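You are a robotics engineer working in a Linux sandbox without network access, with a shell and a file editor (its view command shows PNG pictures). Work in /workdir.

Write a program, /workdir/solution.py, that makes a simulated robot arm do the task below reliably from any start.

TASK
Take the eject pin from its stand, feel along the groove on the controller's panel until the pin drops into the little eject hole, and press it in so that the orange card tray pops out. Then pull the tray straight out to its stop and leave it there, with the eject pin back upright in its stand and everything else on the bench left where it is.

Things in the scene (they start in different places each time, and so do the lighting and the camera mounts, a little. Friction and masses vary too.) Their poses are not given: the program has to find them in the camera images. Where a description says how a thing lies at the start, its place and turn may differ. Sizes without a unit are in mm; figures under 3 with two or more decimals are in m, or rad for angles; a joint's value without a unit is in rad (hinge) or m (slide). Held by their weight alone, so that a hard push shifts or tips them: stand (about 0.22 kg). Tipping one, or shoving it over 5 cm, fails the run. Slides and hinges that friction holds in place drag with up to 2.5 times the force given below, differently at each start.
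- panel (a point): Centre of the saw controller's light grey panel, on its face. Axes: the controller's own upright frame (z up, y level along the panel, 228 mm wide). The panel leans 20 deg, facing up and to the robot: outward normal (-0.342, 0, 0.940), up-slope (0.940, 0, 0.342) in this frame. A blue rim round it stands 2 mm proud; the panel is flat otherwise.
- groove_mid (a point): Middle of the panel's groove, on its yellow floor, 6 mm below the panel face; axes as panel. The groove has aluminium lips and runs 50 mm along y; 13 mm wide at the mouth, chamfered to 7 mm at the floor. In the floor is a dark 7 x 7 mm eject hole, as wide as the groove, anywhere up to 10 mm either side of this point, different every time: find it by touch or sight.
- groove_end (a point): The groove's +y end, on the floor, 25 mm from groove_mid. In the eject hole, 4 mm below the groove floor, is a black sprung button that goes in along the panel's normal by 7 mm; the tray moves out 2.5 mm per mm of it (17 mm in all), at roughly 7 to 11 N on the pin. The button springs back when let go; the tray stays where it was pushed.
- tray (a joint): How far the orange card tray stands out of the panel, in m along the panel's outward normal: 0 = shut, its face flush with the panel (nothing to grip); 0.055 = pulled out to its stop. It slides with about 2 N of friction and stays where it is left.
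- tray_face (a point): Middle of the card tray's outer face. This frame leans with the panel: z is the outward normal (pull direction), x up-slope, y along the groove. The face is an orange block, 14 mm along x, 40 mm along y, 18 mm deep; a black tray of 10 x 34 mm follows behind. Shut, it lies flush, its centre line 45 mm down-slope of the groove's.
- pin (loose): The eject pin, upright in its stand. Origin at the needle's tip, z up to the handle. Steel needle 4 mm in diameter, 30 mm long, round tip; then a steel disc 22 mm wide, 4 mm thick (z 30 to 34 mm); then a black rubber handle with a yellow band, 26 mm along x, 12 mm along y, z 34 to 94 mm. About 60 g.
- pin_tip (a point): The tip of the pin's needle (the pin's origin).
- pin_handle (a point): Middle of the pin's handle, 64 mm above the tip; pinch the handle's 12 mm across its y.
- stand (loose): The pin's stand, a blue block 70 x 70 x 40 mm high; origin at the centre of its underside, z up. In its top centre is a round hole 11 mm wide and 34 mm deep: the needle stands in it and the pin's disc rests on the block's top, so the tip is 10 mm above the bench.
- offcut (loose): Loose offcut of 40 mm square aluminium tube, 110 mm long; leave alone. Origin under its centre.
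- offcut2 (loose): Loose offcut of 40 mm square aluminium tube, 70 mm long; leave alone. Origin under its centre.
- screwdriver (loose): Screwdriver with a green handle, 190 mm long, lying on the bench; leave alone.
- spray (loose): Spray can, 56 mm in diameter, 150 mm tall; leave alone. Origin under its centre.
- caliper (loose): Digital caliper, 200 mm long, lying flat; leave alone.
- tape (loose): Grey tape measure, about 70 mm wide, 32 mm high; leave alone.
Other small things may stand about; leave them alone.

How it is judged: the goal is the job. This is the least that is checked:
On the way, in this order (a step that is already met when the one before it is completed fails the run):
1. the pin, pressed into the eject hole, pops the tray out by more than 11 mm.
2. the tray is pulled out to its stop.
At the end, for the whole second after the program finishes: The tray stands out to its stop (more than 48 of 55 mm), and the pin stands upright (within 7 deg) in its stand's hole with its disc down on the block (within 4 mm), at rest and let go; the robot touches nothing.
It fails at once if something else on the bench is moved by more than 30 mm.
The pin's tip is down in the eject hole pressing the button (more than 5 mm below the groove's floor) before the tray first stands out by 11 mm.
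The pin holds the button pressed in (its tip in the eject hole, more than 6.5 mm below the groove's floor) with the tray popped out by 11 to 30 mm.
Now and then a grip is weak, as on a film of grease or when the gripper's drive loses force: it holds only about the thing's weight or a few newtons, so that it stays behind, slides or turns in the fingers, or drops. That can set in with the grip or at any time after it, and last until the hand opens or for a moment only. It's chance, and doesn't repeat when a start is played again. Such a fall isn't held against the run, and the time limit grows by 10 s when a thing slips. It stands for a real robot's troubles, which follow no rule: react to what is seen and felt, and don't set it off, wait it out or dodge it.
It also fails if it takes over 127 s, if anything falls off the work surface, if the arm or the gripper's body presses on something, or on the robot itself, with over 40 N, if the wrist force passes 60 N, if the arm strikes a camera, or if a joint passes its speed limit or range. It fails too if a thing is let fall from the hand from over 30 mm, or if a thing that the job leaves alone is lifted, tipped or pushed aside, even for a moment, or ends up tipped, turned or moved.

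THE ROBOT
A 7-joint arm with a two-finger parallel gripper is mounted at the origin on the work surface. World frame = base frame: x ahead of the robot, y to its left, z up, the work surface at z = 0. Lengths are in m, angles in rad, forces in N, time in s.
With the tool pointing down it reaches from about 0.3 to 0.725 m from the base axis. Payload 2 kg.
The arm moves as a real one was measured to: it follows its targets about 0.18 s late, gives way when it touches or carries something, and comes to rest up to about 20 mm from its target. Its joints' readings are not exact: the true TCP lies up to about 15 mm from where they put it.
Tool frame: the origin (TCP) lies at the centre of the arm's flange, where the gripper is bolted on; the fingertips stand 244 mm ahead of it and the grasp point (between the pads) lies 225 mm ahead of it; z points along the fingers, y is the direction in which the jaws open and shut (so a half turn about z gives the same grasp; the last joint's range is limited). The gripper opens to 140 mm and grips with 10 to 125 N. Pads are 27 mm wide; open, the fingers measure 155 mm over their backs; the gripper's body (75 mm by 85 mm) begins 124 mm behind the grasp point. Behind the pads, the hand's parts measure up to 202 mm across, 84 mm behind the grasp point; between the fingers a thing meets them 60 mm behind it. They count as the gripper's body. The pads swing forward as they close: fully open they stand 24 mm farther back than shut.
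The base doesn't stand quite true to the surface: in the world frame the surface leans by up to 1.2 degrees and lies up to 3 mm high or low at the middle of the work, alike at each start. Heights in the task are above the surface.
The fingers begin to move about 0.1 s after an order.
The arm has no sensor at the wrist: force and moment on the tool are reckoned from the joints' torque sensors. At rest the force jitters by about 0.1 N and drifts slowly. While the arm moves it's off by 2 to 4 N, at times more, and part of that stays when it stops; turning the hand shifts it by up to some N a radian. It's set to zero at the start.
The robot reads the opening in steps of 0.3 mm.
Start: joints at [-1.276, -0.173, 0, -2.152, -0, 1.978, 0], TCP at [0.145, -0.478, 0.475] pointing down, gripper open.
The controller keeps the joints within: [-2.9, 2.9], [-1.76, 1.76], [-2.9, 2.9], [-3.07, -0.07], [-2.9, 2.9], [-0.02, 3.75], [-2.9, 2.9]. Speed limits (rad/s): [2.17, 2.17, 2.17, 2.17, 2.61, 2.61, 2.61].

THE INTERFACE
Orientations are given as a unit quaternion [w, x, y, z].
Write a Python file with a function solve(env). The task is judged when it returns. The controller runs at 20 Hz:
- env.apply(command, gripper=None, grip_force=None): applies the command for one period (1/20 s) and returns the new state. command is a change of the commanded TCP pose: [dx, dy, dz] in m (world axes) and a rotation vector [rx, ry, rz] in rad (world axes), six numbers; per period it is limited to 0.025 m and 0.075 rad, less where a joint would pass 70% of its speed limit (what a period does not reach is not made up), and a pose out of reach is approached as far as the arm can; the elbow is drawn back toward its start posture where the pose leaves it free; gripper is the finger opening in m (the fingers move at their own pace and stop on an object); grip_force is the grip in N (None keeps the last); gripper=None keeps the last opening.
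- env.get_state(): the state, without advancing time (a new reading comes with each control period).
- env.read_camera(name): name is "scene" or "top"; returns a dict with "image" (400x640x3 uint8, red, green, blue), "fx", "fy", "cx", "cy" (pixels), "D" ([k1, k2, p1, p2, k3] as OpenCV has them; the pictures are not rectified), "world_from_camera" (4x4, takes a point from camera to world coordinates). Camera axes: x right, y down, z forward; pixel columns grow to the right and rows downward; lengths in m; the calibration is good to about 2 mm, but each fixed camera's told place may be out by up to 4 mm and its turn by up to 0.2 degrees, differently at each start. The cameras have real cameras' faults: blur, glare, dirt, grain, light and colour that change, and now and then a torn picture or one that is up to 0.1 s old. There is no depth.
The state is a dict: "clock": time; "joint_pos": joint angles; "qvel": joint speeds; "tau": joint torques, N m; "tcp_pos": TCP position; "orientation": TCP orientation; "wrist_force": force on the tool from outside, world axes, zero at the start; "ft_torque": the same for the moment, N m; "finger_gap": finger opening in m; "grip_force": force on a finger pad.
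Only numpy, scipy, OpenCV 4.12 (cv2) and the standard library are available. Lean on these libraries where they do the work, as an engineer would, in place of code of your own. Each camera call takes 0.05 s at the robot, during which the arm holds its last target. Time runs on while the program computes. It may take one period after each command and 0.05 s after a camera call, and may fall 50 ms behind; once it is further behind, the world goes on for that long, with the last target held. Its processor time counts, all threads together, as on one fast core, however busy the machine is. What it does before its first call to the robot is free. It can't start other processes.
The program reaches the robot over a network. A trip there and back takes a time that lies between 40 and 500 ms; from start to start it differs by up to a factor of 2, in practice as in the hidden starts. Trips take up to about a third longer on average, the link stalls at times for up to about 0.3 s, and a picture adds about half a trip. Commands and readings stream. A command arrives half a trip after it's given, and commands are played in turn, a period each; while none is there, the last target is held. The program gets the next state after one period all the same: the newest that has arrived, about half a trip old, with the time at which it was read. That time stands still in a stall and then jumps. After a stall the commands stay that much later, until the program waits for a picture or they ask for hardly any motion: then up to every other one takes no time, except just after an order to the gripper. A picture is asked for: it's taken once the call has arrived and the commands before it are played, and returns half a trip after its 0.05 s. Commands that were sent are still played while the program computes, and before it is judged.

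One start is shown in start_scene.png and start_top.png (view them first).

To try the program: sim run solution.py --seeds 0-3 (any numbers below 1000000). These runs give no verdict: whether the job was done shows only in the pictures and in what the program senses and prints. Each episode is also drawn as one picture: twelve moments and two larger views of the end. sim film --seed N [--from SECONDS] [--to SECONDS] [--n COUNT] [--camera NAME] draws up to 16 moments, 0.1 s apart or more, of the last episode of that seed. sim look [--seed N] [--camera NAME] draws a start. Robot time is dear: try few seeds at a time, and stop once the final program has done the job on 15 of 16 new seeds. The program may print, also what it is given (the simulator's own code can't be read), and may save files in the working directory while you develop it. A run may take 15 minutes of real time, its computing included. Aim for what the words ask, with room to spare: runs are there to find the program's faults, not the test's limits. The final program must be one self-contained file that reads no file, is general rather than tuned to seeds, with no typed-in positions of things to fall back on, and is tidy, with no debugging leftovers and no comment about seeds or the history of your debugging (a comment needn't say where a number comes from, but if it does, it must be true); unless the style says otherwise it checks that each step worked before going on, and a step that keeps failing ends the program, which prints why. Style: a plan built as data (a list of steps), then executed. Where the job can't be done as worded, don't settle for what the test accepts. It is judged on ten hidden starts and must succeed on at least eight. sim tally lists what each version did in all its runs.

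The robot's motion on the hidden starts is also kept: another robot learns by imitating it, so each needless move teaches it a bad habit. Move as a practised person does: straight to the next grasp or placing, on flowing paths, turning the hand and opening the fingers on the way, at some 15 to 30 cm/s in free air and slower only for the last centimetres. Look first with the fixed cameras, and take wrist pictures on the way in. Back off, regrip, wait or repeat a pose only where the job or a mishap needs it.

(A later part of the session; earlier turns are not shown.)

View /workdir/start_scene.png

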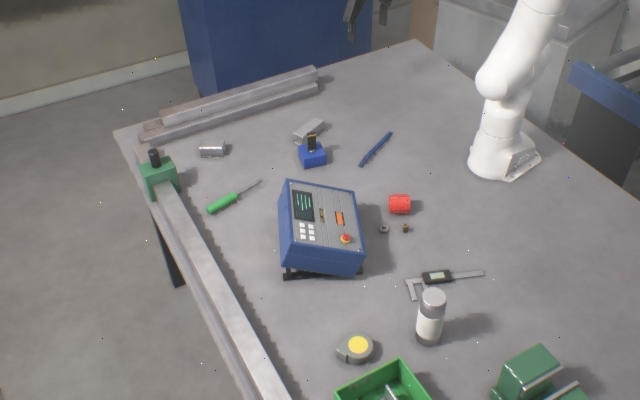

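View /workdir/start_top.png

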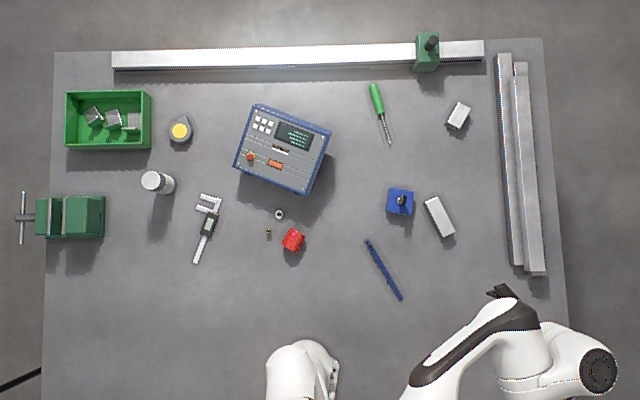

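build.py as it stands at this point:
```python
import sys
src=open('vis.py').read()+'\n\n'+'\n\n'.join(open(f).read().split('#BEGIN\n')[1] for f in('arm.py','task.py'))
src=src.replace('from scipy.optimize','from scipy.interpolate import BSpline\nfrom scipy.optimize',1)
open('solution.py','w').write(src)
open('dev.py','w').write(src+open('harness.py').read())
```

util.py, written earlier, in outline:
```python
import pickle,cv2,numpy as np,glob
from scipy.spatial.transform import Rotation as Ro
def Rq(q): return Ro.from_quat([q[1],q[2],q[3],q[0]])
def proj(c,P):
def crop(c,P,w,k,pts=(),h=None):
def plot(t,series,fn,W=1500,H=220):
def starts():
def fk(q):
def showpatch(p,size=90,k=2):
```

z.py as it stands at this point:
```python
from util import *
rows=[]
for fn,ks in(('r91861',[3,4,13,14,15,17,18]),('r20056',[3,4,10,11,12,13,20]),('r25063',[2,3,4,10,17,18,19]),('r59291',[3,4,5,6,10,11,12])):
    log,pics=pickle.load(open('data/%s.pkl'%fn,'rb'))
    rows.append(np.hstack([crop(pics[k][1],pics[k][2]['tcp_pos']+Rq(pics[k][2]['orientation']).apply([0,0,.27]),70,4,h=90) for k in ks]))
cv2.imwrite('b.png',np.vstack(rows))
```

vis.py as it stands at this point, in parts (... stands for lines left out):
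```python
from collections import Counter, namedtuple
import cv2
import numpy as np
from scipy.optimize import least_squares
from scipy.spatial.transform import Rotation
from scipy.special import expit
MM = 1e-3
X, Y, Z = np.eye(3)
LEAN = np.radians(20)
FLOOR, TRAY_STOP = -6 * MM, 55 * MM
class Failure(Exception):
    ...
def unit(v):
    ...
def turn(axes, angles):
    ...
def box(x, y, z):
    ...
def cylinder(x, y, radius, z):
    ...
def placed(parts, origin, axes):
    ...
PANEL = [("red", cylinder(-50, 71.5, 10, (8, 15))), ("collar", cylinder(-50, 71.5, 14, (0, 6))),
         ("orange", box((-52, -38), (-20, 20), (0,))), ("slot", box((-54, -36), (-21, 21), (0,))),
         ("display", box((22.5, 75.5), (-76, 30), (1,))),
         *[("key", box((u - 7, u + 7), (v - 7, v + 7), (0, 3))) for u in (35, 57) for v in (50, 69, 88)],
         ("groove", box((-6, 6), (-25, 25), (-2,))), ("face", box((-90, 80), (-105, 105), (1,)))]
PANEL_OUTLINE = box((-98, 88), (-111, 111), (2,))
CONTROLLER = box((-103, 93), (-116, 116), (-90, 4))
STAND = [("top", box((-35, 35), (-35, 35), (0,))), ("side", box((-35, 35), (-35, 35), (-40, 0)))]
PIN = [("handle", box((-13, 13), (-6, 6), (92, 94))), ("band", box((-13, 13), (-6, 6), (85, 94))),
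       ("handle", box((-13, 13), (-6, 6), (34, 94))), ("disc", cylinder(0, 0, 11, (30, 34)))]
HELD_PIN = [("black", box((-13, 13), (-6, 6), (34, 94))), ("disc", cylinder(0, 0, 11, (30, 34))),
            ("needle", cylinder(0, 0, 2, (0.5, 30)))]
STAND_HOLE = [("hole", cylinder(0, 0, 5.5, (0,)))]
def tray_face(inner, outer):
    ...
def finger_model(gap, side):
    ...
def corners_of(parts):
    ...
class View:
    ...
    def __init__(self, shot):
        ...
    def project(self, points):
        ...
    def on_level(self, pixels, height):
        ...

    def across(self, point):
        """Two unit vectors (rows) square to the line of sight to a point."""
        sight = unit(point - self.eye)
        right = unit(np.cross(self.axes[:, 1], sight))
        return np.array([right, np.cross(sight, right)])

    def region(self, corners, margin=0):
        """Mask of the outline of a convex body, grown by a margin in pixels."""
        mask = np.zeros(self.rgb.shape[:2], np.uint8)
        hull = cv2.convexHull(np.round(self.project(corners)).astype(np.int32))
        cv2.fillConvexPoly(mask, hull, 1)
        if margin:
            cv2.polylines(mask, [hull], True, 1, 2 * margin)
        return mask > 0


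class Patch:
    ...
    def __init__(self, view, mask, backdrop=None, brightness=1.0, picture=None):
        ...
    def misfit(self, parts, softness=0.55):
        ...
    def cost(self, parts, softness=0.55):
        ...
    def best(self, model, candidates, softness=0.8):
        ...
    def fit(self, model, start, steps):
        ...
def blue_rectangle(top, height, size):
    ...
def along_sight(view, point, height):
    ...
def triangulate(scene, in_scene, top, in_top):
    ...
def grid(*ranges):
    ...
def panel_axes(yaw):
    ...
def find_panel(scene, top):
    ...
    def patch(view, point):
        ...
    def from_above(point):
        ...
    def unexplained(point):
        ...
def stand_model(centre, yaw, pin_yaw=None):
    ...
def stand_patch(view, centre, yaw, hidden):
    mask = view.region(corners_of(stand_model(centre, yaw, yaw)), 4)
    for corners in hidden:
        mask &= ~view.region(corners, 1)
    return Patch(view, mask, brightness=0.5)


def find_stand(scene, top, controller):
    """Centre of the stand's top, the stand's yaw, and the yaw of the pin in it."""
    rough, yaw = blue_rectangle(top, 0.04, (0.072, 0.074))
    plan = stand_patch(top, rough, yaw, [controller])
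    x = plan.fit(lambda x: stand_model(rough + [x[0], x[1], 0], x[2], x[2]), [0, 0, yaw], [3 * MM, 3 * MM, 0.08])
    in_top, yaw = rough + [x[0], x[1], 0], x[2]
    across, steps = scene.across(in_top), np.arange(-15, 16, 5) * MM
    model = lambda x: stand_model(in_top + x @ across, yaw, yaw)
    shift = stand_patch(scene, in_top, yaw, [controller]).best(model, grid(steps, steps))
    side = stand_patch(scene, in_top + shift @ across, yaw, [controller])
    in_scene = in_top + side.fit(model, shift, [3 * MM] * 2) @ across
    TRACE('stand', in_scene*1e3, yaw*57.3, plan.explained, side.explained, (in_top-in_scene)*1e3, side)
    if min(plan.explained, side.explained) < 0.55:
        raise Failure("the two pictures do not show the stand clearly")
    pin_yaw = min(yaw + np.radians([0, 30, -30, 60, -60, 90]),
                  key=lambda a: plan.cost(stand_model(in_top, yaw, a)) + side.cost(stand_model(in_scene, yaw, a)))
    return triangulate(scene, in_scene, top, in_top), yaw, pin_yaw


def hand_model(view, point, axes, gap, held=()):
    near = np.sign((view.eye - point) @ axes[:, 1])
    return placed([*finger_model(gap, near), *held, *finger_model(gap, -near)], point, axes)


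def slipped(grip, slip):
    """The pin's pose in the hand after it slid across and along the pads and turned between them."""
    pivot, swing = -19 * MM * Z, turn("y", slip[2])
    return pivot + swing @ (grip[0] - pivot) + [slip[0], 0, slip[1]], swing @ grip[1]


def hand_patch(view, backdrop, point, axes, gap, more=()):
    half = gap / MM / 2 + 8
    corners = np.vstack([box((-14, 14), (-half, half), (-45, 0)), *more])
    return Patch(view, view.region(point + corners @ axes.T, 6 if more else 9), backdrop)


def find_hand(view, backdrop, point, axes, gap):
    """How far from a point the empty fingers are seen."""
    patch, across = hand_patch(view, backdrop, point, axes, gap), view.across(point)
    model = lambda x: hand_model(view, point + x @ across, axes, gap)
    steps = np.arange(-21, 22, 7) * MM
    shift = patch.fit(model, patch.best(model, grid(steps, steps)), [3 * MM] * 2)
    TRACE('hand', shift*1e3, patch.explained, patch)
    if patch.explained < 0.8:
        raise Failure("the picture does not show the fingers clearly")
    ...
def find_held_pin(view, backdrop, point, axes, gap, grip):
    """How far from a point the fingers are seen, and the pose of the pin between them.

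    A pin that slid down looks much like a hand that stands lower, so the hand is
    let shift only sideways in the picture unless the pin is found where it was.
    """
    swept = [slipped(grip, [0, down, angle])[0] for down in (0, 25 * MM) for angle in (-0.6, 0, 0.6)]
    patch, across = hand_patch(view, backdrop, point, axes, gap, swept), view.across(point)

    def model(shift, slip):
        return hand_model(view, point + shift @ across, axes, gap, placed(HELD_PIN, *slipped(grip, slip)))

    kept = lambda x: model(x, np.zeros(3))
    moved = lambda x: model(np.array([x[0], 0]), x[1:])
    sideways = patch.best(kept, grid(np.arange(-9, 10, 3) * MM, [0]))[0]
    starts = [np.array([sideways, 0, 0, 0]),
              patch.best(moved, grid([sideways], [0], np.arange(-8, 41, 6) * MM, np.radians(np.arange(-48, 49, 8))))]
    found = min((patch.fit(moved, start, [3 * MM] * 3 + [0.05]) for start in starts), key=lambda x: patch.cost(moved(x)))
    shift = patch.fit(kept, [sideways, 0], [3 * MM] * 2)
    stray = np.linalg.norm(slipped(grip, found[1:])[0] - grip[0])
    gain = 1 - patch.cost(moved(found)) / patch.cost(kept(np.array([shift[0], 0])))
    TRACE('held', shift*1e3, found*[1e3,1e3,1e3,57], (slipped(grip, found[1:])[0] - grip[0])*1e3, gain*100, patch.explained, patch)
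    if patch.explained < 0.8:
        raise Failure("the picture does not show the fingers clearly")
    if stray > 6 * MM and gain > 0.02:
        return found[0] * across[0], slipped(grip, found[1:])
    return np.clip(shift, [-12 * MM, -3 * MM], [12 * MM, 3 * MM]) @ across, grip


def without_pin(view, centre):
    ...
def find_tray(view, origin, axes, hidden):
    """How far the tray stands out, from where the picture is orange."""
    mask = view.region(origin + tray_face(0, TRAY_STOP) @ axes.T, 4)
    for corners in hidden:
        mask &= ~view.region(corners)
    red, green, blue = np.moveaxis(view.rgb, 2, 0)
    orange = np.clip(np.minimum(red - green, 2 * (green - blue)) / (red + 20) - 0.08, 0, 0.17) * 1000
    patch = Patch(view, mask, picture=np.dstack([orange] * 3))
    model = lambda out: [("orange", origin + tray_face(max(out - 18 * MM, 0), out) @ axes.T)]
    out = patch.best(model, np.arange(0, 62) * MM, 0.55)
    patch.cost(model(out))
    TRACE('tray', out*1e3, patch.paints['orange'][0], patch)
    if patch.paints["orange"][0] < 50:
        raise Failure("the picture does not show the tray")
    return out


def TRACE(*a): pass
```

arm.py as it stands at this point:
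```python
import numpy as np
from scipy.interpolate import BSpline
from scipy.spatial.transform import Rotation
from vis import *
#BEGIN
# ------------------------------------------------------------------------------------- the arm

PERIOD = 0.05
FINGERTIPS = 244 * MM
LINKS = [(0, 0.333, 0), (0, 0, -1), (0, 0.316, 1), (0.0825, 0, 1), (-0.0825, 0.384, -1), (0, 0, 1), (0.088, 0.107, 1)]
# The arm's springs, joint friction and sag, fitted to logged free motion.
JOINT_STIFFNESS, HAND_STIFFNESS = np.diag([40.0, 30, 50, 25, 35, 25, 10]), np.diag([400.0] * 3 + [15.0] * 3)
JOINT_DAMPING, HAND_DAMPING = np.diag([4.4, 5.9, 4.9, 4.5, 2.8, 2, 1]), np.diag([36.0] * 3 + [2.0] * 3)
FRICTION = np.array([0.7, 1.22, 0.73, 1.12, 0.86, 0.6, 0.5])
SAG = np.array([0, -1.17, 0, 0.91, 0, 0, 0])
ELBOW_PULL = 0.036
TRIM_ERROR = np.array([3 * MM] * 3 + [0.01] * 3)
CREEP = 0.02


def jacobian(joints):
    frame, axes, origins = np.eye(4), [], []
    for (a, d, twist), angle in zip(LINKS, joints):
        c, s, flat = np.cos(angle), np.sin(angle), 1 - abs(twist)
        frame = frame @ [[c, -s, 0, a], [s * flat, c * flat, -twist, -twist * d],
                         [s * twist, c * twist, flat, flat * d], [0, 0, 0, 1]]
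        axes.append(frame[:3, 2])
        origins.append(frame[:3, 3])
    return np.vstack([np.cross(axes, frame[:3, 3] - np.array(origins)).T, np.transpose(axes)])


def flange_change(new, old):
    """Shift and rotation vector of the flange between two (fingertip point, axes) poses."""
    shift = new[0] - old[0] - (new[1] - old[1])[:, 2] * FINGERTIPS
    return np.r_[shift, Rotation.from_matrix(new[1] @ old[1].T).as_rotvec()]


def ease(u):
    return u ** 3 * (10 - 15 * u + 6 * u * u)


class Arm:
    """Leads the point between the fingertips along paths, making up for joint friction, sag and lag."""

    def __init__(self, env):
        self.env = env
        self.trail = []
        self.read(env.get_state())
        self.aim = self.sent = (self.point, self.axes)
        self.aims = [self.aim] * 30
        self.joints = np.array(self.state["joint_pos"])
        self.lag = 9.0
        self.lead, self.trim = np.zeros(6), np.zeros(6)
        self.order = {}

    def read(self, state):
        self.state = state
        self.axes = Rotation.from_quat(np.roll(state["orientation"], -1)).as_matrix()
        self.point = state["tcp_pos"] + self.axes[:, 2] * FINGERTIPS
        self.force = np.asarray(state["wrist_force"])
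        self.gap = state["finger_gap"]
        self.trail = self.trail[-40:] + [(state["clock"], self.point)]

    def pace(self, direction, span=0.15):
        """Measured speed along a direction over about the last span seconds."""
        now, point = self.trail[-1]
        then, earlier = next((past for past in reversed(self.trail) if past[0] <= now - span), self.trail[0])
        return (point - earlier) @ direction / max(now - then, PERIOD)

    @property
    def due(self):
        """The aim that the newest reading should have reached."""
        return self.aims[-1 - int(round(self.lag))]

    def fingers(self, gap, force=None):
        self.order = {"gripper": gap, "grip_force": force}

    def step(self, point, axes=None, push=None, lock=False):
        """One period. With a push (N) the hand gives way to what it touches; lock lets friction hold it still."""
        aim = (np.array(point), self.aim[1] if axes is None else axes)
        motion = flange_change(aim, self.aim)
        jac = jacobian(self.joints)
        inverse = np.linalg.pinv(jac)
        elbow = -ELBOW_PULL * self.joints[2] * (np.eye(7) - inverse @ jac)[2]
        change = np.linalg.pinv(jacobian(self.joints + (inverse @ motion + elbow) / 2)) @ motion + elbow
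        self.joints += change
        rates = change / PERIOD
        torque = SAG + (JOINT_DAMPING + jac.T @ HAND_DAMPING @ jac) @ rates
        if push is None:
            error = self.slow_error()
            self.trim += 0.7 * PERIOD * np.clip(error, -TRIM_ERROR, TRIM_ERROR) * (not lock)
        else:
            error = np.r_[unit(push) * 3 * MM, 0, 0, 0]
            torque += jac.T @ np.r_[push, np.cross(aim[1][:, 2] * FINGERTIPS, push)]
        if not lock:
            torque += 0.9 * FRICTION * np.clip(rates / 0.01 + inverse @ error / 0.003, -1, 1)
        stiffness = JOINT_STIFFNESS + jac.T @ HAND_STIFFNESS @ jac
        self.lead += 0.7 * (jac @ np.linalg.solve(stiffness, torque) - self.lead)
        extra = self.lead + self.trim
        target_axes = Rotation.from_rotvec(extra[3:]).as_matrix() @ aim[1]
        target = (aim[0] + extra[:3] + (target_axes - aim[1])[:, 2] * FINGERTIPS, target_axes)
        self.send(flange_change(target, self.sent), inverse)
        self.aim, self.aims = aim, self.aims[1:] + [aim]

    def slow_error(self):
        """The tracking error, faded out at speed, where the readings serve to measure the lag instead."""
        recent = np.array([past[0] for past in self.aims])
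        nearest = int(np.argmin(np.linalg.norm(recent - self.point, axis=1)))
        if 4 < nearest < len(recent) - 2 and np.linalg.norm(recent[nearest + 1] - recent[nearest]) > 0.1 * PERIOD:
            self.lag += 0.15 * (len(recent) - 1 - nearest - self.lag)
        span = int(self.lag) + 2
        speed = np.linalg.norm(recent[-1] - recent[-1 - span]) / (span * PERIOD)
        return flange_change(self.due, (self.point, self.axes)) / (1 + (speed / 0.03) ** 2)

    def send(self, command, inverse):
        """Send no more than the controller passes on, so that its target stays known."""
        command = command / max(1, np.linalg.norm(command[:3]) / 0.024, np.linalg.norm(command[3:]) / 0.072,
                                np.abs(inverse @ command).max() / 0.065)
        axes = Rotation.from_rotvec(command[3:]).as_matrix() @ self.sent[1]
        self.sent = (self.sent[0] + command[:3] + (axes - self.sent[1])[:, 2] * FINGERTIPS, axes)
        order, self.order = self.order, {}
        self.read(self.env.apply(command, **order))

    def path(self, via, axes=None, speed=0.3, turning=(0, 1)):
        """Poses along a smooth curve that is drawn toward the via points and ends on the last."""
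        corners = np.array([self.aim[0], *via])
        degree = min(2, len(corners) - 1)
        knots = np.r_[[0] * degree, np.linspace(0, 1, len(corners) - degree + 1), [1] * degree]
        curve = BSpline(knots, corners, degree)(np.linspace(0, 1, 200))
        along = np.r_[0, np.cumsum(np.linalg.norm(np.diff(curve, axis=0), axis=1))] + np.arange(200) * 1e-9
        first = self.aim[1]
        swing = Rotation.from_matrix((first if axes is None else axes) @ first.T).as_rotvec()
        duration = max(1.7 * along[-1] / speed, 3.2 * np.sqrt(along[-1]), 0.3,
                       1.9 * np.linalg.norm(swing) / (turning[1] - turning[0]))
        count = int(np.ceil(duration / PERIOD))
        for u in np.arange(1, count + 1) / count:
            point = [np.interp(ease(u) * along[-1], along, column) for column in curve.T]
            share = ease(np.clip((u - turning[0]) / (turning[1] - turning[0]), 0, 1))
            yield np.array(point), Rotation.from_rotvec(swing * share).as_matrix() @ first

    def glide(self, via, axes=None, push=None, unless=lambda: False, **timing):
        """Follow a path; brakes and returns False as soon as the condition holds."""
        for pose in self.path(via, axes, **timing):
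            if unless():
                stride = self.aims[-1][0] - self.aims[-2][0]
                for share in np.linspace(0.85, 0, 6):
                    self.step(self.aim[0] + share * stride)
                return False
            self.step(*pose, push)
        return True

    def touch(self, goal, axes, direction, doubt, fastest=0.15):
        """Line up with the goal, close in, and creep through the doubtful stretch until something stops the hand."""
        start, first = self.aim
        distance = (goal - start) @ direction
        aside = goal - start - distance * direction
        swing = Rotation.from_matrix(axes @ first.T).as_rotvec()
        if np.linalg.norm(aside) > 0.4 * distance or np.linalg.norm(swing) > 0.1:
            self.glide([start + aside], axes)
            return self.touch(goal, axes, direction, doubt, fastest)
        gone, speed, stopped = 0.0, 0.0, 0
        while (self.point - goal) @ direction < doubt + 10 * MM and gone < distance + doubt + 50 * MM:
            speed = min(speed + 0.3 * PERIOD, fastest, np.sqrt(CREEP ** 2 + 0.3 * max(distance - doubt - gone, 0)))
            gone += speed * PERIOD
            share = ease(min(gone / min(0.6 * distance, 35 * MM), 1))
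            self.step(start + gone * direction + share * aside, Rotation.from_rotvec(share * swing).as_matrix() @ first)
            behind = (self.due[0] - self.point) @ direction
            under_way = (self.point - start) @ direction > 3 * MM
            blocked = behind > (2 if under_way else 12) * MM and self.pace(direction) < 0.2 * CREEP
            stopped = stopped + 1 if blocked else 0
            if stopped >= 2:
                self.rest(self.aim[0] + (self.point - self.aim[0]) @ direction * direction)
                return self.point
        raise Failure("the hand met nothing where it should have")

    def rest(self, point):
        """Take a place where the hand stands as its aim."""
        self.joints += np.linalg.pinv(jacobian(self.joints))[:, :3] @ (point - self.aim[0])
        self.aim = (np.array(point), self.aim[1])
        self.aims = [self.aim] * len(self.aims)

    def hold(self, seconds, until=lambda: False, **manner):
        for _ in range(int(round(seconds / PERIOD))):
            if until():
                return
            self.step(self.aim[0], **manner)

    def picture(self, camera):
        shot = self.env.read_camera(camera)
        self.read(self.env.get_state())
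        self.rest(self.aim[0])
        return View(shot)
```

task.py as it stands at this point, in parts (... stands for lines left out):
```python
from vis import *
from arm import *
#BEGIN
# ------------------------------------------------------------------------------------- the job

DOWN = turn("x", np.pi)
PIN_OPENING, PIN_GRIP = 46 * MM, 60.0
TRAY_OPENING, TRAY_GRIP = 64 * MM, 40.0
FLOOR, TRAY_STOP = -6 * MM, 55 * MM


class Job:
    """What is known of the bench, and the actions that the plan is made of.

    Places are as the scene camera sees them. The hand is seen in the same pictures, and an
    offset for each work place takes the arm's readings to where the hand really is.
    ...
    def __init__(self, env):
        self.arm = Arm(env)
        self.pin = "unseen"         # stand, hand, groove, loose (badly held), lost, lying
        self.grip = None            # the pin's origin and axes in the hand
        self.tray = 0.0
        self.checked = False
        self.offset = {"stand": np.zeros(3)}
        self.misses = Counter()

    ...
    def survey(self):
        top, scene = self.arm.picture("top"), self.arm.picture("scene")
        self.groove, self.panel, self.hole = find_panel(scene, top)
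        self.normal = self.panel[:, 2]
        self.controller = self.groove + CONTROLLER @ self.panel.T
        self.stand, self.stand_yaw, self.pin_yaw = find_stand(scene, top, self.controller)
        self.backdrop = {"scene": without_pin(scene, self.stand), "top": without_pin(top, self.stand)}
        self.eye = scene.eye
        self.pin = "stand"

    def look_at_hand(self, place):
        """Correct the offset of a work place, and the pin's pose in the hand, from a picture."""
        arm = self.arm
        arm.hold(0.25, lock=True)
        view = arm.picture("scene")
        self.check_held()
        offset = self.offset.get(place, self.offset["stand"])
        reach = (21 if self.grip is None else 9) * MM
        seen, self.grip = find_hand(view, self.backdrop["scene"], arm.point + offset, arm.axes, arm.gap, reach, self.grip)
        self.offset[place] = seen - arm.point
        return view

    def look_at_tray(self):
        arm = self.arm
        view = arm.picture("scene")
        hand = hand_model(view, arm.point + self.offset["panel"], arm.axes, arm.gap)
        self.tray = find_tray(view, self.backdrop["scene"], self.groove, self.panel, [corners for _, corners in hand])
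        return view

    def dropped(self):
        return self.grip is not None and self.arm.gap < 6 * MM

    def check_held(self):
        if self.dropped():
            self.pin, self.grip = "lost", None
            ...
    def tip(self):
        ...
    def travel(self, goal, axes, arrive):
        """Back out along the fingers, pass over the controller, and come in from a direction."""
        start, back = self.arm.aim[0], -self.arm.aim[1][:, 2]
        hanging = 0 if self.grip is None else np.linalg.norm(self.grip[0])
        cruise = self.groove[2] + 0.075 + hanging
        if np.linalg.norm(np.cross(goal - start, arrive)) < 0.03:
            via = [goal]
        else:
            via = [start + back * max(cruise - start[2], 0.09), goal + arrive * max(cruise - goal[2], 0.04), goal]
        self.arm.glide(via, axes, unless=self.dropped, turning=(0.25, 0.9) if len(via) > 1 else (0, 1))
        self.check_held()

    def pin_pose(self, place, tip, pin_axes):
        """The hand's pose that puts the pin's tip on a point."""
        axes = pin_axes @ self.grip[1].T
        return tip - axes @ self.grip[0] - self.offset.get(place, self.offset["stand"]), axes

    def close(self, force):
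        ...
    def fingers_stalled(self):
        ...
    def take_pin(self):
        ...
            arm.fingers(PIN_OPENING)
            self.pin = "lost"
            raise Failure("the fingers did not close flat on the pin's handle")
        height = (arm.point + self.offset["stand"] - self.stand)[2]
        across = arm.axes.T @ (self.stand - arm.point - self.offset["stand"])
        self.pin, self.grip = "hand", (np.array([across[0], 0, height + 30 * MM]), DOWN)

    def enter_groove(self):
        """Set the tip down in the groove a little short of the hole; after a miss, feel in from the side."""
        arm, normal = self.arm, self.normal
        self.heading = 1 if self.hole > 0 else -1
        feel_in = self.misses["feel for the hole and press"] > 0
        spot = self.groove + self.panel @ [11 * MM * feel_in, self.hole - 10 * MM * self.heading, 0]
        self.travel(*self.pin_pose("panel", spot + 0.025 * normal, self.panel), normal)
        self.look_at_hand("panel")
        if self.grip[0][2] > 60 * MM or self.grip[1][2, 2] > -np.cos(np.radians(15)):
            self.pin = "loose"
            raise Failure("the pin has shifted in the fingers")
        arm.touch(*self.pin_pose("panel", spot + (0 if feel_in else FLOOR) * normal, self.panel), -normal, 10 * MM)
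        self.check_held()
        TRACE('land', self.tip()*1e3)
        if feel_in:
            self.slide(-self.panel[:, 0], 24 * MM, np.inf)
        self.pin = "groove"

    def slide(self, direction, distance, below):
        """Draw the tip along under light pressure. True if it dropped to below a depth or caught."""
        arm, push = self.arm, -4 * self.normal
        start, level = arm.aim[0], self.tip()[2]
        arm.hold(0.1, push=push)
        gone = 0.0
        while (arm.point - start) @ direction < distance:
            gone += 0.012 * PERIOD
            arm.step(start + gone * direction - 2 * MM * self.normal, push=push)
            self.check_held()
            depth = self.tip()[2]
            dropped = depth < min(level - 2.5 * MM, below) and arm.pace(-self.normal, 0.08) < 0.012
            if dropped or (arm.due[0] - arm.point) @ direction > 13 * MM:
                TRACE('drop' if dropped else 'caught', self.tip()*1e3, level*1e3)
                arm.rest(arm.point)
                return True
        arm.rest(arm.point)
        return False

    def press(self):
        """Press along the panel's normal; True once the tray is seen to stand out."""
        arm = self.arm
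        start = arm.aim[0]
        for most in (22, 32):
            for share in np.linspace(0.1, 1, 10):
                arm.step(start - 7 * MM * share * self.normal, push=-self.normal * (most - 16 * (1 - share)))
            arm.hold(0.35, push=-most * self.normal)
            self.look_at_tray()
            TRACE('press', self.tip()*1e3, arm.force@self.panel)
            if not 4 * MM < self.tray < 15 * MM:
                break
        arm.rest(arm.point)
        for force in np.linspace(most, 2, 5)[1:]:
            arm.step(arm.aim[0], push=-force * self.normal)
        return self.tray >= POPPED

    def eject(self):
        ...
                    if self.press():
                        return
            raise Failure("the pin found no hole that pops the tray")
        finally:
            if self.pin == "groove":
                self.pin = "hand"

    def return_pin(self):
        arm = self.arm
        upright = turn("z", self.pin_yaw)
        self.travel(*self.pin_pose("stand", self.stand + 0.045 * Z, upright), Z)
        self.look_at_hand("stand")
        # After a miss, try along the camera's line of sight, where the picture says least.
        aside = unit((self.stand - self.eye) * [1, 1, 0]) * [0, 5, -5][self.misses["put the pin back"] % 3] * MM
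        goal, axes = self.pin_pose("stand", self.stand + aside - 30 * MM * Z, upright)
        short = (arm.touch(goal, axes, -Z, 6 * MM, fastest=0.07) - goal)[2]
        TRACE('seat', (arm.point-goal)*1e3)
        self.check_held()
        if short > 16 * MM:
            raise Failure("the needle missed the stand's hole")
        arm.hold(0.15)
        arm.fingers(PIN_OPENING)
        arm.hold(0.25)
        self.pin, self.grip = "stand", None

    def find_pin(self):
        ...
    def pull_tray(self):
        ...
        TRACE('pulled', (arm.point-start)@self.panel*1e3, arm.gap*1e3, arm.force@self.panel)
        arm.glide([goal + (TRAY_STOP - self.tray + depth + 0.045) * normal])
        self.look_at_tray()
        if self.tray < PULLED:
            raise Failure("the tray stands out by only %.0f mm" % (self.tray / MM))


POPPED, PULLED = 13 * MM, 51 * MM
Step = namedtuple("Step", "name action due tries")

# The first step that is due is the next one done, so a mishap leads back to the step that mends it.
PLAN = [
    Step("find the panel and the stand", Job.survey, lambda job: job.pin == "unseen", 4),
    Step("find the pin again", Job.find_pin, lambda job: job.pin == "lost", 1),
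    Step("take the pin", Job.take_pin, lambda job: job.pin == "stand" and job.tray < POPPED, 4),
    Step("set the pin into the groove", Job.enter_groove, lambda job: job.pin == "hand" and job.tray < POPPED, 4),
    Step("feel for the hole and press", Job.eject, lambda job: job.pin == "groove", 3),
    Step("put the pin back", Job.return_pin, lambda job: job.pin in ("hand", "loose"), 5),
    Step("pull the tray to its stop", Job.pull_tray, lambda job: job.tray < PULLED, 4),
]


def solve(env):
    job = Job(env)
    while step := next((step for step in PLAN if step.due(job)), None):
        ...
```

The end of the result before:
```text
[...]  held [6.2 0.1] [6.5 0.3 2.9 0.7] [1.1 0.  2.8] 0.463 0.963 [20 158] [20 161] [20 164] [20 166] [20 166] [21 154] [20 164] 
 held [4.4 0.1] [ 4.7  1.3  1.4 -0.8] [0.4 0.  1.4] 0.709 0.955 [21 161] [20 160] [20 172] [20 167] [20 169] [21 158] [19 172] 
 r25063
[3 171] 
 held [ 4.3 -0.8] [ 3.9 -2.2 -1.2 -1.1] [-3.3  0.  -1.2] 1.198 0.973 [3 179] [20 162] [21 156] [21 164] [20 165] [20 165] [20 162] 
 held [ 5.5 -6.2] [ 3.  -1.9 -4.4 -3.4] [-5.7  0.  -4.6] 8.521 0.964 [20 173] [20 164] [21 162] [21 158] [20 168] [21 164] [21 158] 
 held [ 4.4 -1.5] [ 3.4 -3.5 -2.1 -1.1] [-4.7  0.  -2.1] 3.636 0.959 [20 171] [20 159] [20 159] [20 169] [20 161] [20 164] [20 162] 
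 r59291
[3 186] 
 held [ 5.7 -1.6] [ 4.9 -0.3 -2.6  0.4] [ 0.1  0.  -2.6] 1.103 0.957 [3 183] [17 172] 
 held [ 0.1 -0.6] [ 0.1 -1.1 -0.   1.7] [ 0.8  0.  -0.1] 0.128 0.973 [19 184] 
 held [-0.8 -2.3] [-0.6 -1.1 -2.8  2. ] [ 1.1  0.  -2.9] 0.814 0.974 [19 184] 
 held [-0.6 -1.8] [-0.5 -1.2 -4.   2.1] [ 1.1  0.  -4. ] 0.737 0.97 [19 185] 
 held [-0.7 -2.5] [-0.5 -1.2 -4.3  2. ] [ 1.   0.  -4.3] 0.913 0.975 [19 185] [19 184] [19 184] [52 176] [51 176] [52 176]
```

```bash
cd /workdir; python3 - <<'E'
s=open('vis.py').read()
s=s.replace('''def hand_patch(view, backdrop, point, axes, gap, more=()):
    half = gap / MM / 2 + 8
    corners = np.vstack([box((-14, 14), (-half, half), (-45, 0)), *more])
    return Patch(view, view.region(point + corners @ axes.T, 6 if more else 9), backdrop)


def find_hand(view, backdrop, point, axes, gap):
    """How far from a point the empty fingers are seen."""
    patch, across = hand_patch(view, backdrop, point, axes, gap), view.across(point)
''','''def pads(gap):
    half = gap / MM / 2 + 8
    return box((-14, 14), (-half, half), (-45, 0))


def find_hand(view, backdrop, point, axes, gap, hidden):
    """How far from a point the empty fingers are seen."""
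    patch = Patch(view, view.region(point + pads(gap) @ axes.T, 9, hidden), backdrop)
    across = view.across(point)
''')
s=s.replace('''    patch, across = hand_patch(view, backdrop, point, axes, gap, swept), view.across(point)
''','''    patch = Patch(view, view.region(point + np.vstack([pads(gap), swept]) @ axes.T, 6), backdrop)
    across = view.across(point)
''').replace("[-12 * MM, -3 * MM], [12 * MM, 3 * MM]","[-12 * MM, -2 * MM], [12 * MM, 2 * MM]")
s=s.replace('''margin=0):
        """Mask of the outline of a convex body, grown by a margin in pixels."""''','''margin=0, hidden=()):
        """Mask of a convex body's outline, grown by a margin in pixels, less the bodies that hide it."""''').replace('''        return mask > 0
''','''        for body in hidden:
            mask[self.region(body, 1)] = 0
        return mask > 0
''')
s=s.replace('''    mask = view.region(corners_of(stand_model(centre, yaw, yaw)), 4)
    for corners in hidden:
        mask &= ~view.region(corners, 1)
    return Patch(view, mask, brightness=0.5)''','''    return Patch(view, view.region(corners_of(stand_model(centre, yaw, yaw)), 4, hidden), brightness=0.5)''')
s=s.replace('''    mask = view.region(origin + tray_face(0, TRAY_STOP) @ axes.T, 4)
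    for corners in hidden:
        mask &= ~view.region(corners)
''','''    mask = view.region(origin + tray_face(0, TRAY_STOP) @ axes.T, 4, hidden)
''')
s=s.replace('''    """Centre of the stand's top, the stand's yaw, and the yaw of the pin in it."""''','''    """Centre of the stand's top for the scene and the top camera, the stand's yaw, and the pin's."""''').replace("    return triangulate(scene, in_scene, top, in_top), yaw, pin_yaw","    return triangulate(scene, in_scene, top, in_top), in_top, yaw, pin_yaw")
s=s.replace('''def hand_model(''','''def find_stand_again(view, centre, yaw, pin_yaw, hidden):
    """The centre of the stand's top, which may have been nudged along the bench."""
    patch = stand_patch(view, centre, yaw, hidden)
    x = patch.fit(lambda x: stand_model(centre + [x[0], x[1], 0], yaw, pin_yaw), [0, 0], [3 * MM] * 2)
    TRACE('stand again', x*1e3, patch.explained, patch)
    return centre + [x[0], x[1], 0] if patch.explained > 0.7 and np.linalg.norm(x) > 2.5 * MM else centre


def darkening(view, backdrop):
    """Brightness over that of an earlier picture, with changes of the lighting taken out."""
    ratio = np.log((view.rgb.sum(2) + 30) / (backdrop.sum(2) + 30))
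    lighting = cv2.medianBlur(cv2.resize(ratio, None, fx=0.1, fy=0.1, interpolation=cv2.INTER_AREA), 5)
    return np.exp(ratio - cv2.resize(lighting, ratio.shape[::-1]))


def pin_in_stand(view, backdrop, centre):
    """Whether the black handle rises over the stand's hole."""
    shade = darkening(view, backdrop)
    rows = [view.region(centre + box((-9, 9), (-9, 9), (height, height + 6))) for height in (30, 46)]
    darkest = [np.percentile(shade[row], 25) for row in rows]
    TRACE('in stand', np.array(darkest))
    return max(darkest) < 0.62


def find_fallen_pin(top, backdrop, support, hidden):
    """Middle of the lying pin's handle and the pin's axes. support(pixel) gives the point and normal under it."""
    shade = darkening(top, backdrop)
    dark = cv2.morphologyEx((shade < 0.6).astype(np.uint8), cv2.MORPH_OPEN, np.ones((3, 3), np.uint8))
    for body in hidden:
        dark[top.region(body, 2)] = 0
    _, _, stats, centres = cv2.connectedComponentsWithStats(dark)
    blobs = [(area, pixel) for area, pixel in zip(stats[1:, cv2.CC_STAT_AREA], centres[1:]) if 45 < area < 600]
    found = []
    for _, pixel in sorted(blobs, key=lambda blob: -blob[0])[:4]:
        spot, normal = support(pixel)
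        level = np.column_stack([unit(np.cross(Y, normal)), np.cross(normal, unit(np.cross(Y, normal))), normal])
        patch = Patch(top, top.region(spot + cylinder(0, 0, 70, (0,))), backdrop)

        def pose(x):
            """On its broad side the pin rests on the disc's rim, on its narrow side on the handle."""
            axes = level @ turn("ZYZ", [x[2], np.radians(90 if x[3] else 94.6), 0 if x[3] else np.pi / 2])
            return spot + level @ [x[0], x[1], (13 if x[3] else 8.5) * MM], axes

        def model(x):
            middle, axes = pose(x)
            return placed([("band", box((-13, 13), (-6, 6), (85, 92))), *HELD_PIN], middle - 64 * MM * axes[:, 2], axes)

        rough = patch.best(model, grid([0], [0], np.radians(np.arange(0, 180, 10)), [0, 1]))
        for heading in (rough[2], rough[2] + np.pi):
            x = np.r_[patch.fit(lambda u: model([*u, rough[3]]), [0, 0, heading], [3 * MM, 3 * MM, 0.1]), rough[3]]
            band = patch.paints["band"] - patch.paints["black"]
            TRACE('fallen', pose(x)[0]*1e3, x[2]*57.3, x[3], band, patch.cost(model(x)), patch)
            found.append((band[:2].mean() - band[2], pose(x)))
    if not found or max(yellow for yellow, _ in found) < 6:
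        raise Failure("the pin is nowhere to be seen")
    return max(found, key=lambda item: item[0])[1]


def hand_model(''')
open('vis.py','w').write(s)

s=open('arm.py').read()
s=s.replace("SAG + (JOINT_DAMPING","SAG + 0.7 * (JOINT_DAMPING").replace("3.2 * np.sqrt(along[-1]), 0.3,","3.2 * np.sqrt(along[-1]), 0.45,")
a=s.index("        jac = jacobian(self.joints)\n        inverse");b=s.index("        self.joints += change")
s=s[:a]+"        change = joint_change(self.joints, motion)\n        jac = jacobian(self.joints)\n        inverse = np.linalg.pinv(jac)\n"+s[b:]
s=s.replace("        motion = flange_change(aim, self.aim)\n        change = joint_change(self.joints, motion)","        change = joint_change(self.joints, flange_change(aim, self.aim))")
s=s.replace('''def ease(u):''','''def joint_change(joints, motion):
    """What the controller makes of one period's flange motion."""
    jac = jacobian(joints)
    inverse = np.linalg.pinv(jac)
    elbow = -ELBOW_PULL * joints[2] * (np.eye(7) - inverse @ jac)[2]
    return np.linalg.pinv(jacobian(joints + (inverse @ motion + elbow) / 2)) @ motion + elbow


def joints_after(joints, start, end):
    """The joints after a straight move between two poses, or None if one comes near its limit."""
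    swing, pose = Rotation.from_matrix(end[1] @ start[1].T).as_rotvec(), start
    for u in np.linspace(0, 1, 21)[1:]:
        pose, last = (start[0] + u * (end[0] - start[0]), Rotation.from_rotvec(u * swing).as_matrix() @ start[1]), pose
        joints = joints + joint_change(joints, flange_change(pose, last))
        if np.any(joints < USABLE[0]) or np.any(joints > USABLE[1]):
            return None
    return joints


def ease(u):''')
s=s.replace("ELBOW_PULL = 0.036\n","ELBOW_PULL = 0.036\nUSABLE = np.array([[-2.6, -1.5, -2.6, -2.92, -2.6, 0.3, -2.7], [2.6, 1.5, 2.6, -0.8, 2.6, 3.55, 2.7]])\n")
s=s.replace('''        """Follow a path; brakes and returns False as soon as the condition holds."""
        for pose in self.path(via, axes, **timing):
            if unless():
                stride = self.aims[-1][0] - self.aims[-2][0]
                for share in np.linspace(0.85, 0, 6):
                    self.step(self.aim[0] + share * stride)
                return False
            self.step(*pose, push)
        return True
''','''        """Follow a path; brakes as soon as the condition holds, and gives way at a collision."""
        for count, pose in enumerate(self.path(via, axes, **timing)):
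            if count > self.lag + 4 and np.linalg.norm(self.force) > 25:
                self.glide_back()
                raise Failure("the hand ran into something")
            if unless():
                stride = self.aims[-1][0] - self.aims[-2][0]
                for share in np.linspace(0.85, 0, 6):
                    self.step(self.aim[0] + share * stride)
                return
            self.step(*pose, push)

    def glide_back(self):
        """Retrace the last second of the path."""
        for pose in self.aims[:-21:-1]:
            self.step(*pose)
''')
open('arm.py','w').write(s)

s=open('task.py').read()
s=s.replace("FLOOR, TRAY_STOP = -6 * MM, 55 * MM\n","POPPED, FULL_POP = 15 * MM, 17.5 * MM\n").replace("POPPED, PULLED = 13 * MM, 51 * MM\n","")
s=s.replace("        self.checked = False\n","        self.pulled = False\n        self.lookout = self.arm.aim\n")
s=s.replace("self.stand, self.stand_yaw, self.pin_yaw = find_stand(scene, top, self.controller)","self.stand, from_above, self.stand_yaw, self.pin_yaw = find_stand(scene, top, self.controller)\n        self.top_error = (along_sight(top, from_above, self.stand[2]) - self.stand)")
s=s.replace('without_pin(top, self.stand)','without_pin(top, from_above)')
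a=s.index("    def look_at_hand(");b=s.index("    def dropped(")
s=s[:a]+'''    def still_picture(self):
        self.arm.hold(0.25, lock=True)
        view = self.arm.picture("scene")
        self.check_held()
        return view

    def hand_parts(self, view):
        arm = self.arm
        return [corners for _, corners in hand_model(view, arm.point + self.offset["stand"], arm.axes, arm.gap)]

    def look_at_held_pin(self, view):
        """Update the pin's pose in the hand; returns the offset of the arm's readings here."""
        arm, offset = self.arm, self.offset["stand"]
        shift, self.grip = find_held_pin(view, self.backdrop["scene"], arm.point + offset, arm.axes, arm.gap, self.grip)
        return offset + shift

    def look_at_tray(self):
        view = self.arm.picture("scene")
        self.tray = find_tray(view, self.groove, self.panel, self.hand_parts(view))
        return view

    def look_at_stand(self, view, pin_yaw):
        self.stand = find_stand_again(view, self.stand, self.stand_yaw, pin_yaw, [self.controller, *self.hand_parts(view)])

'''+s[b:]
a=s.index("        if np.linalg.norm(np.cross(goal");b=s.index("        else:\n            via")
s=s[:a]+'''        if np.linalg.norm(np.cross(goal - start, arrive)) < 0.03 and np.trace(axes.T @ self.arm.aim[1]) > 2.8:
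            via = [goal]
'''+s[b:]
s=s.replace("turning=(0.25, 0.9)","turning=(0.3, 0.9)")
a=s.index("    def pin_pose(");b=s.index("    def enter_groove(")
s=s[:a]+'''    def pin_pose(self, tip, pin_axes, offset):
        """The hand's pose that puts the pin's tip on a point."""
        axes = pin_axes @ self.grip[1].T
        return tip - axes @ self.grip[0] - offset, axes

    def close_on(self, width, force):
        """Close the fingers; True if they hold something of about this width."""
        arm = self.arm
        arm.fingers(0, force)
        arm.hold(1.5, until=lambda: arm.gap < width + 1 * MM)
        arm.hold(0.1)
        TRACE('closed', arm.gap*1e3, arm.state["grip_force"])
        return width - 5 * MM < arm.gap < width + 3 * MM

    # The pin

    def take_pin(self):
        arm = self.arm
        self.pin_yaw = (self.pin_yaw + np.pi / 2) % np.pi - np.pi / 2
        axes = turn("z", self.pin_yaw) @ DOWN
        hover = self.stand + 0.115 * Z - self.offset["stand"]
        arm.fingers(PIN_OPENING, PIN_GRIP)
        if arm.aim[0][2] > hover[2] + 0.03:
            arm.glide([hover + 0.025 * Z, hover], axes)
        else:
            self.travel(hover, axes, Z)
        view = self.still_picture()
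        if not pin_in_stand(view, self.backdrop["scene"], self.stand):
            self.pin = "lost"
            raise Failure("the pin is not in its stand")
        self.look_at_stand(view, self.pin_yaw)
        offset = self.offset["stand"]
        offset += find_hand(view, self.backdrop["scene"], arm.point + offset, arm.axes, arm.gap,
                            [self.stand + cylinder(0, 0, 14, (0, 64))])
        # The picture leaves the hand's distance from the camera open; a touch of the stand's top settles it.
        above = (arm.touch(self.stand - offset, axes, -Z, 9 * MM) + offset - self.stand)[2]
        TRACE('touch', (arm.point + offset - self.stand)*1e3)
        sight = self.stand - self.eye
        if above > 22 * MM:
            offset += sight / sight[2] * 7 * MM * (-1) ** self.misses["take the pin"] * (1 + self.misses["take the pin"])
            raise Failure("a finger landed on the pin")
        offset -= sight / sight[2] * above
        arm.glide([self.stand + 9 * MM * Z - offset])
        if not self.close_on(12 * MM, PIN_GRIP):
            arm.fingers(PIN_OPENING)
            arm.hold(0.25)
            self.pin = "lost"
            raise Failure("the fingers did not close flat on the pin's handle")
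        tip = arm.axes.T @ (self.stand - 30 * MM * Z - arm.point - offset)
        TRACE('grip', tip*1e3, offset*1e3)
        self.pin, self.grip = "hand", (tip * [1, 0, 1], DOWN)

'''+s[b:]
a=s.index("        self.travel(*self.pin_pose(\"panel\"");b=s.index("        self.check_held()\n        TRACE('land'")
s=s[:a]+'''        self.travel(*self.pin_pose(spot + 0.025 * normal, self.panel, self.offset["stand"]), normal)
        offset = self.offset["panel"] = self.look_at_held_pin(self.still_picture())
        if self.grip[0][2] > 62 * MM or self.grip[1][2, 2] > -np.cos(np.radians(15)):
            self.pin = "loose"
            raise Failure("the pin has shifted in the fingers")
        arm.touch(*self.pin_pose(spot + (0 if feel_in else FLOOR) * normal, self.panel, offset), -normal, 9 * MM)
'''+s[b:]
a=s.index("            if not 4 * MM < self.tray");b=s.index("    def return_pin(")
s=s[:a]+'''            if not 6 * MM < self.tray < POPPED:
                break
        arm.rest(arm.point)
        for force in np.linspace(most, 2, 5)[1:]:
            arm.step(arm.aim[0], push=-force * self.normal)
        self.check_held()
        return self.tray >= POPPED

    def eject(self):
        """Feel toward where the hole was seen, then back; press wherever the tip drops or catches."""
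        self.pin = "hand"
        for heading in (self.heading, -self.heading):
            felt = "drop"
            while felt == "drop":
                felt = self.slide(heading * self.panel[:, 1], 15 * MM - heading * self.tip()[1], FLOOR - 1 * MM)
                if felt and self.press():
                    return
        if self.misses["feel for the hole and press"] or abs(self.tip()[2] - FLOOR) > 9 * MM:
            self.pin = "loose"
        raise Failure("the pin found no hole that pops the tray")

'''+s[b:]
s=s.replace("True if it dropped to below a depth or caught.","Tells of a 'drop' to below a depth, a 'catch', or None.").replace('''                arm.rest(arm.point)
                return True
        arm.rest(arm.point)
        return False''','''                arm.rest(arm.point)
                return "drop" if dropped else "catch"
        arm.rest(arm.point)
        return None''')
a=s.index("        self.travel(*self.pin_pose(\"stand\"");b=s.index("Step = namedtuple")
s=s[:a]+'''        self.travel(*self.pin_pose(self.stand + 0.04 * Z, upright, self.offset["stand"]), Z)
        view = self.still_picture()
        offset = self.look_at_held_pin(view)
        self.look_at_stand(view, None)
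        # After a miss, try around; first along the camera's line of sight, where the picture says least.
        away = unit((self.stand - self.eye) * [1, 1, 0])
        misses = self.misses["put the pin back"]
        aside = turn("z", np.pi / 2 * [0, 0, 2, 1, 3, 0][misses]) @ away * (5 * MM if misses else 0)
        goal, axes = self.pin_pose(self.stand + aside - 30 * MM * Z, upright, offset)
        short = (arm.touch(goal, axes, -Z, 6 * MM, fastest=0.07) - goal)[2]
        TRACE('seat', (arm.point-goal)*1e3)
        self.check_held()
        if short > 15 * MM:
            raise Failure("the needle missed the stand's hole")
        arm.hold(0.15)
        arm.fingers(arm.gap + 35 * MM)
        arm.hold(0.2)
        self.pin, self.grip = "stand", None

    # A pin that got away

    def find_pin(self):
        arm = self.arm
        if np.linalg.norm((arm.aim[0] - self.stand)[:2]) < 0.15:
            clear = self.stand[2] + 0.125 - self.offset["stand"][2] - arm.aim[0][2]
            if clear > 0:
                arm.glide([arm.aim[0] - arm.aim[1][:, 2] * clear])
            if pin_in_stand(self.still_picture(), self.backdrop["scene"], self.stand):
                self.pin = "stand"
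                return
        self.travel(*self.lookout, Z)
        if pin_in_stand(self.still_picture(), self.backdrop["scene"], self.stand):
            self.pin = "stand"
            return
        top = arm.picture("top")

        def support(pixel):
            ray = top.on_level(pixel, 0)[0] - top.eye
            spot = top.eye + ray * ((self.groove - top.eye) @ self.normal) / (ray @ self.normal)
            if self.clearance(spot[None] - 5 * MM * self.normal) < 0:
                return spot, self.normal
            return top.on_level(pixel, self.stand[2] - 40 * MM)[0], Z

        middle, axes = find_fallen_pin(top, self.backdrop["top"], support, [self.groove + tray_face(0, TRAY_STOP) @ self.panel.T])
        self.fallen = (middle - self.top_error, axes)
        self.pin = "lying"

    def clearance(self, points):
        """About how far the nearest of some points stays out of the controller."""
        local = (points - self.groove) @ self.panel
        return np.max([abs(local[:, 0] + 5 * MM) - 96 * MM, abs(local[:, 1]) - 116 * MM, local[:, 2]], 0).min()

    def plan_pickup(self):
        """A slanted grip on the lying pin that the arm can both reach and stand upright over the stand."""
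        arm, (middle, pin) = self.arm, self.fallen
        broad = abs(pin[2, 1]) > abs(pin[2, 0])
        jaws, up = (pin[:, 0], pin[:, 1]) if broad else (pin[:, 1], pin[:, 0])
        up = up * np.sign(up[2])
        for slant in np.radians([45, 30, 15]):
            ahead = -np.cos(slant) * up - np.sin(slant) * pin[:, 2]
            for side in sorted((jaws, -jaws), key=lambda side: -side @ arm.aim[1][:, 1]):
                axes = np.column_stack([np.cross(side, ahead), side, ahead])
                above = (middle - 0.05 * ahead, axes)
                joints = joints_after(arm.joints, arm.aim, above)
                if joints is None or self.clearance(middle + HAND_BULK @ axes.T) < 0:
                    continue
                held = axes.T @ pin
                flat = (held @ Z)[0] * X
                for lean in np.radians([0, 25, 50, -25, 75]):
                    # The fingers point outward from the robot, turned by the lean.
                    pointing = held.T @ Z
                    yaw = lean - np.arctan2(pointing[1], pointing[0])
                    over = (self.stand + 0.035 * Z, turn("z", yaw) @ held.T)
                    if joints_after(joints, above, over) is not None and self.clearance(over[0] + HAND_BULK @ over[1].T) > 0:
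                        return axes, up, (26 if broad else 12) * MM, yaw
        raise Failure("the pin lies where the hand cannot take it")

    def pick_up_pin(self):
        arm, (middle, pin) = self.arm, self.fallen
        self.pin = "lost"
        axes, up, width, self.pin_yaw = self.plan_pickup()
        goal = middle - self.offset["stand"]
        arm.fingers(width + 30 * MM, PIN_GRIP)
        self.travel(goal + 0.045 * up, axes, up)
        arm.glide([arm.touch(goal, axes, -up, 9 * MM) + 2 * MM * up])
        TRACE('pickup', (arm.point-goal)*1e3)
        if not self.close_on(width, PIN_GRIP):
            arm.fingers(width + 30 * MM)
            raise Failure("the fingers did not close on the lying pin")
        lying = 2 * MM + 13.5 * MM * abs(axes[:, 0] @ up) - (8.5 if width > 20 * MM else 13) * MM
        self.pin, self.grip = "loose", (axes.T @ (-64 * MM * pin[:, 2] - lying * up), axes.T @ pin)

    # The tray

    def pull_tray(self):
        arm, normal = self.arm, self.normal
        out = FULL_POP if self.tray < 24 * MM else min(self.tray, TRAY_STOP)
        goal = self.groove + self.panel @ [-45 * MM, 0, out - 13 * MM] - self.offset["panel"]
        arm.fingers(TRAY_OPENING, TRAY_GRIP)
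        self.travel(goal, self.panel @ DOWN, normal)
        at_stop = False
        if self.close_on(40 * MM, TRAY_GRIP):
            TRACE('tray grip', (arm.point-goal)@self.panel*1e3)
            arm.rest(arm.point)
            arm.glide([arm.point + (TRAY_STOP - out + 8 * MM) * normal], push=6 * normal, speed=0.07)
            arm.hold(arm.lag * PERIOD, push=6 * normal)
            at_stop = arm.gap > 30 * MM and (arm.aim[0] - arm.point) @ normal > 2.5 * MM
            TRACE('pulled', (arm.point-goal)@self.panel*1e3, arm.gap*1e3, arm.force@self.panel, at_stop)
            arm.rest(arm.point)
        arm.fingers(TRAY_OPENING)
        arm.hold(0.2, push=2 * normal)
        arm.glide([goal + (TRAY_STOP - out + 0.06) * normal])
        view = self.look_at_tray()
        self.pulled = self.tray > (46 if at_stop else 53) * MM
        if not self.pulled:
            raise Failure("the tray stands out by only %.0f mm" % (self.tray / MM))

    def check_pin(self):
        """The top camera, which the arm at the panel leaves free, shows the pin in its stand."""
        self.checked = True


'''+s[b:]
s=s.replace('''Job.find_pin, lambda job: job.pin == "lost", 1),
''','''Job.find_pin, lambda job: job.pin == "lost", 3),
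    Step("pick the fallen pin up", Job.pick_up_pin, lambda job: job.pin == "lying", 3),
''').replace("job.tray < PULLED","not job.pulled").replace('("hand", "loose"), 5)','("hand", "loose"), 6)')
s=s.replace("POPPED, FULL_POP","HAND_BULK = np.vstack([box((-15, 15), (-40, 40), (-25,)), box((-20, 20), (-78, 78), (-110, -150)),\n                       box((-50, 50), (-50, 50), (-190, -250)), box((-75, 75), (-75, 75), (-320,))])\nPOPPED, FULL_POP",1)
s=s.replace("                flat = (held @ Z)[0] * X\n","")
a=s.index("    def check_pin(");b=s.index("Step = namedtuple")
s=s[:a]+"\n"+s[b:]
s=s.replace('''        if not self.pulled:
''','''        TRACE('end', (self.stand - self.groove)*1e3)
        if not self.pulled:
''')
open('task.py','w').write(s)
E
python3 build.py; OMP_NUM_THREADS=1 python3 plantsim.py | cut -c1-50
cat > z.py <<'E'
from util import *
import vis
from vis import *
np.set_printoptions(precision=2,suppress=True,linewidth=170)
vis.TRACE=lambda *a: print(*[x for x in a[1:] if not isinstance(x,Patch)],end=' ') if a[0] in('in stand','stand again') else 0
for f in sorted(glob.glob('data/r*.pkl')):
    log,pics=pickle.load(open(f,'rb'));bg=View(pics[1][1]);o,ax,h=find_panel(bg,View(pics[0][1]));C=o+CONTROLLER@ax.T
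    c,_,y,py=find_stand(bg,View(pics[0][1]),C);b=without_pin(bg,c);print(f)
    for k in sorted(set([1,2,3,4,5,len(pics)-2,len(pics)-1])):
        s=pics[k][2];R=Rq(s['orientation']).as_matrix();v=View(pics[k][1]);p=s['tcp_pos']+R[:,2]*.244
        print(k,int(s['finger_gap']*1e3),int(np.linalg.norm(p-c)*1e3),end=' ');r=pin_in_stand(v,b,c)
        if np.linalg.norm(p-c)<.15: find_stand_again(v,c,y,py if s['finger_gap']>.02 else None,[C]+[x for _,x in hand_model(v,p,R,s['finger_gap'])])
        print(r)
E
OMP_NUM_THREADS=1 python3 z.py
```

```text
data/r20056.pkl
1 140 431 [0.35 0.36] True
2 46 113 [0.38 0.39] [-0.02  0.1 ] 0.9010566398245012 True
3 10 389 [0.64 0.58] False
4 10 377 [0.43 0.39] True
5 10 378 [0.43 0.41] True
25 10 379 [0.46 0.38] True
26 10 379 [0.45 0.4 ] True
data/r21103.pkl
1 140 437 [0.38 0.39] True
2 44 105 [0.38 0.4 ] [-0.14 -0.28] 0.941818624507565 True
3 44 105 [0.38 0.4 ] [-0.13 -0.26] 0.9545075387777101 True
4 11 277 [0.52 0.49] True
5 11 277 [0.51 0.49] True
7 11 61 [0.69 0.39] [ 1.55 -0.54] 0.9159545879959148 False
8 61 286 [0.39 0.46] True
data/r25063.pkl
1 140 443 [0.28 0.29] True
2 46 113 [0.31 0.32] [ 0.01 -0.01] 0.8994498210105799 True
3 10 333 [0.79 1.  ] False
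4 10 329 [0.8 1. ] False
5 10 329 [0.8  0.99] False
22 10 327 [0.81 1.  ] False
23 10 327 [0.8 1. ] False
data/r33253.pkl
1 140 459 [0.37 0.37] True
2 44 105 [0.36 0.38] [ 0.06 -0.12] 0.8939570721031618 True
3 10 341 [0.85 0.51] False
4 10 55 [0.86 0.47] [ 1.56 -0.9 ] 0.8735299137653256 False
5 61 355 [0.51 0.52] True
data/r59291.pkl
1 140 432 [0.39 0.39] True
2 46 113 [0.47 0.47] [0.05 0.11] 0.8889509645017094 True
3 10 407 [0.7  0.59] False
4 10 414 [1.16 1.42] False
5 10 99 [0.99 0.99] [0.21 0.16] 0.9122043967494989 False
12 63 407 [0.42 0.52] True
13 63 407 [0.42 0.5 ] True
data/r91861.pkl
1 140 542 [0.19 0.2 ] True
2 46 112 [0.2 0.2] [-0.4 -0.6] 0.9558669168316692 True
3 10 270 [0.42 0.53] True
4 10 243 [0.33 0.31] True
5 10 243 [0.33 0.32] True
17 10 242 [0.33 0.32] True
18 10 91 [0.81 0.93] [-0.43 -1.6 ] 0.7869243355870642 False
data/r94990.pkl
1 140 434 [0.4  0.42] True
2 44 105 [0.4  0.43] [-0.47 -0.69] 0.8906694775298639 True
3 44 105 [0.41 0.43] [-0.38 -0.6 ] 0.9007898221728825 True
4 10 342 [1.04 1.04] False
5 10 342 [1.03 1.02] False
7 10 64 [0.85 0.38] [0.6  1.73] 0.8590523468242208 False
8 61 379 [0.41 0.44] True
Traceback (most recent call last):
  File "/workdir/plantsim.py", line 46, in <module>
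    a.glide([p+[0,0,.135],p+[0,0,.11]],D);pic();touch(p+r.normal(0,.005,3),-Z,.008);a.hold(1)
                                                ~~~~~^^^^^^^^^^^^^^^^^^^^^^^^^^^^^^
  File "/workdir/plantsim.py", line 42, in touch
    try:a.touch(g,d,db)
        ~~~~~~~^^^^^^^^
TypeError: Arm.touch() missing 1 required positional argument: 'doubt'
```

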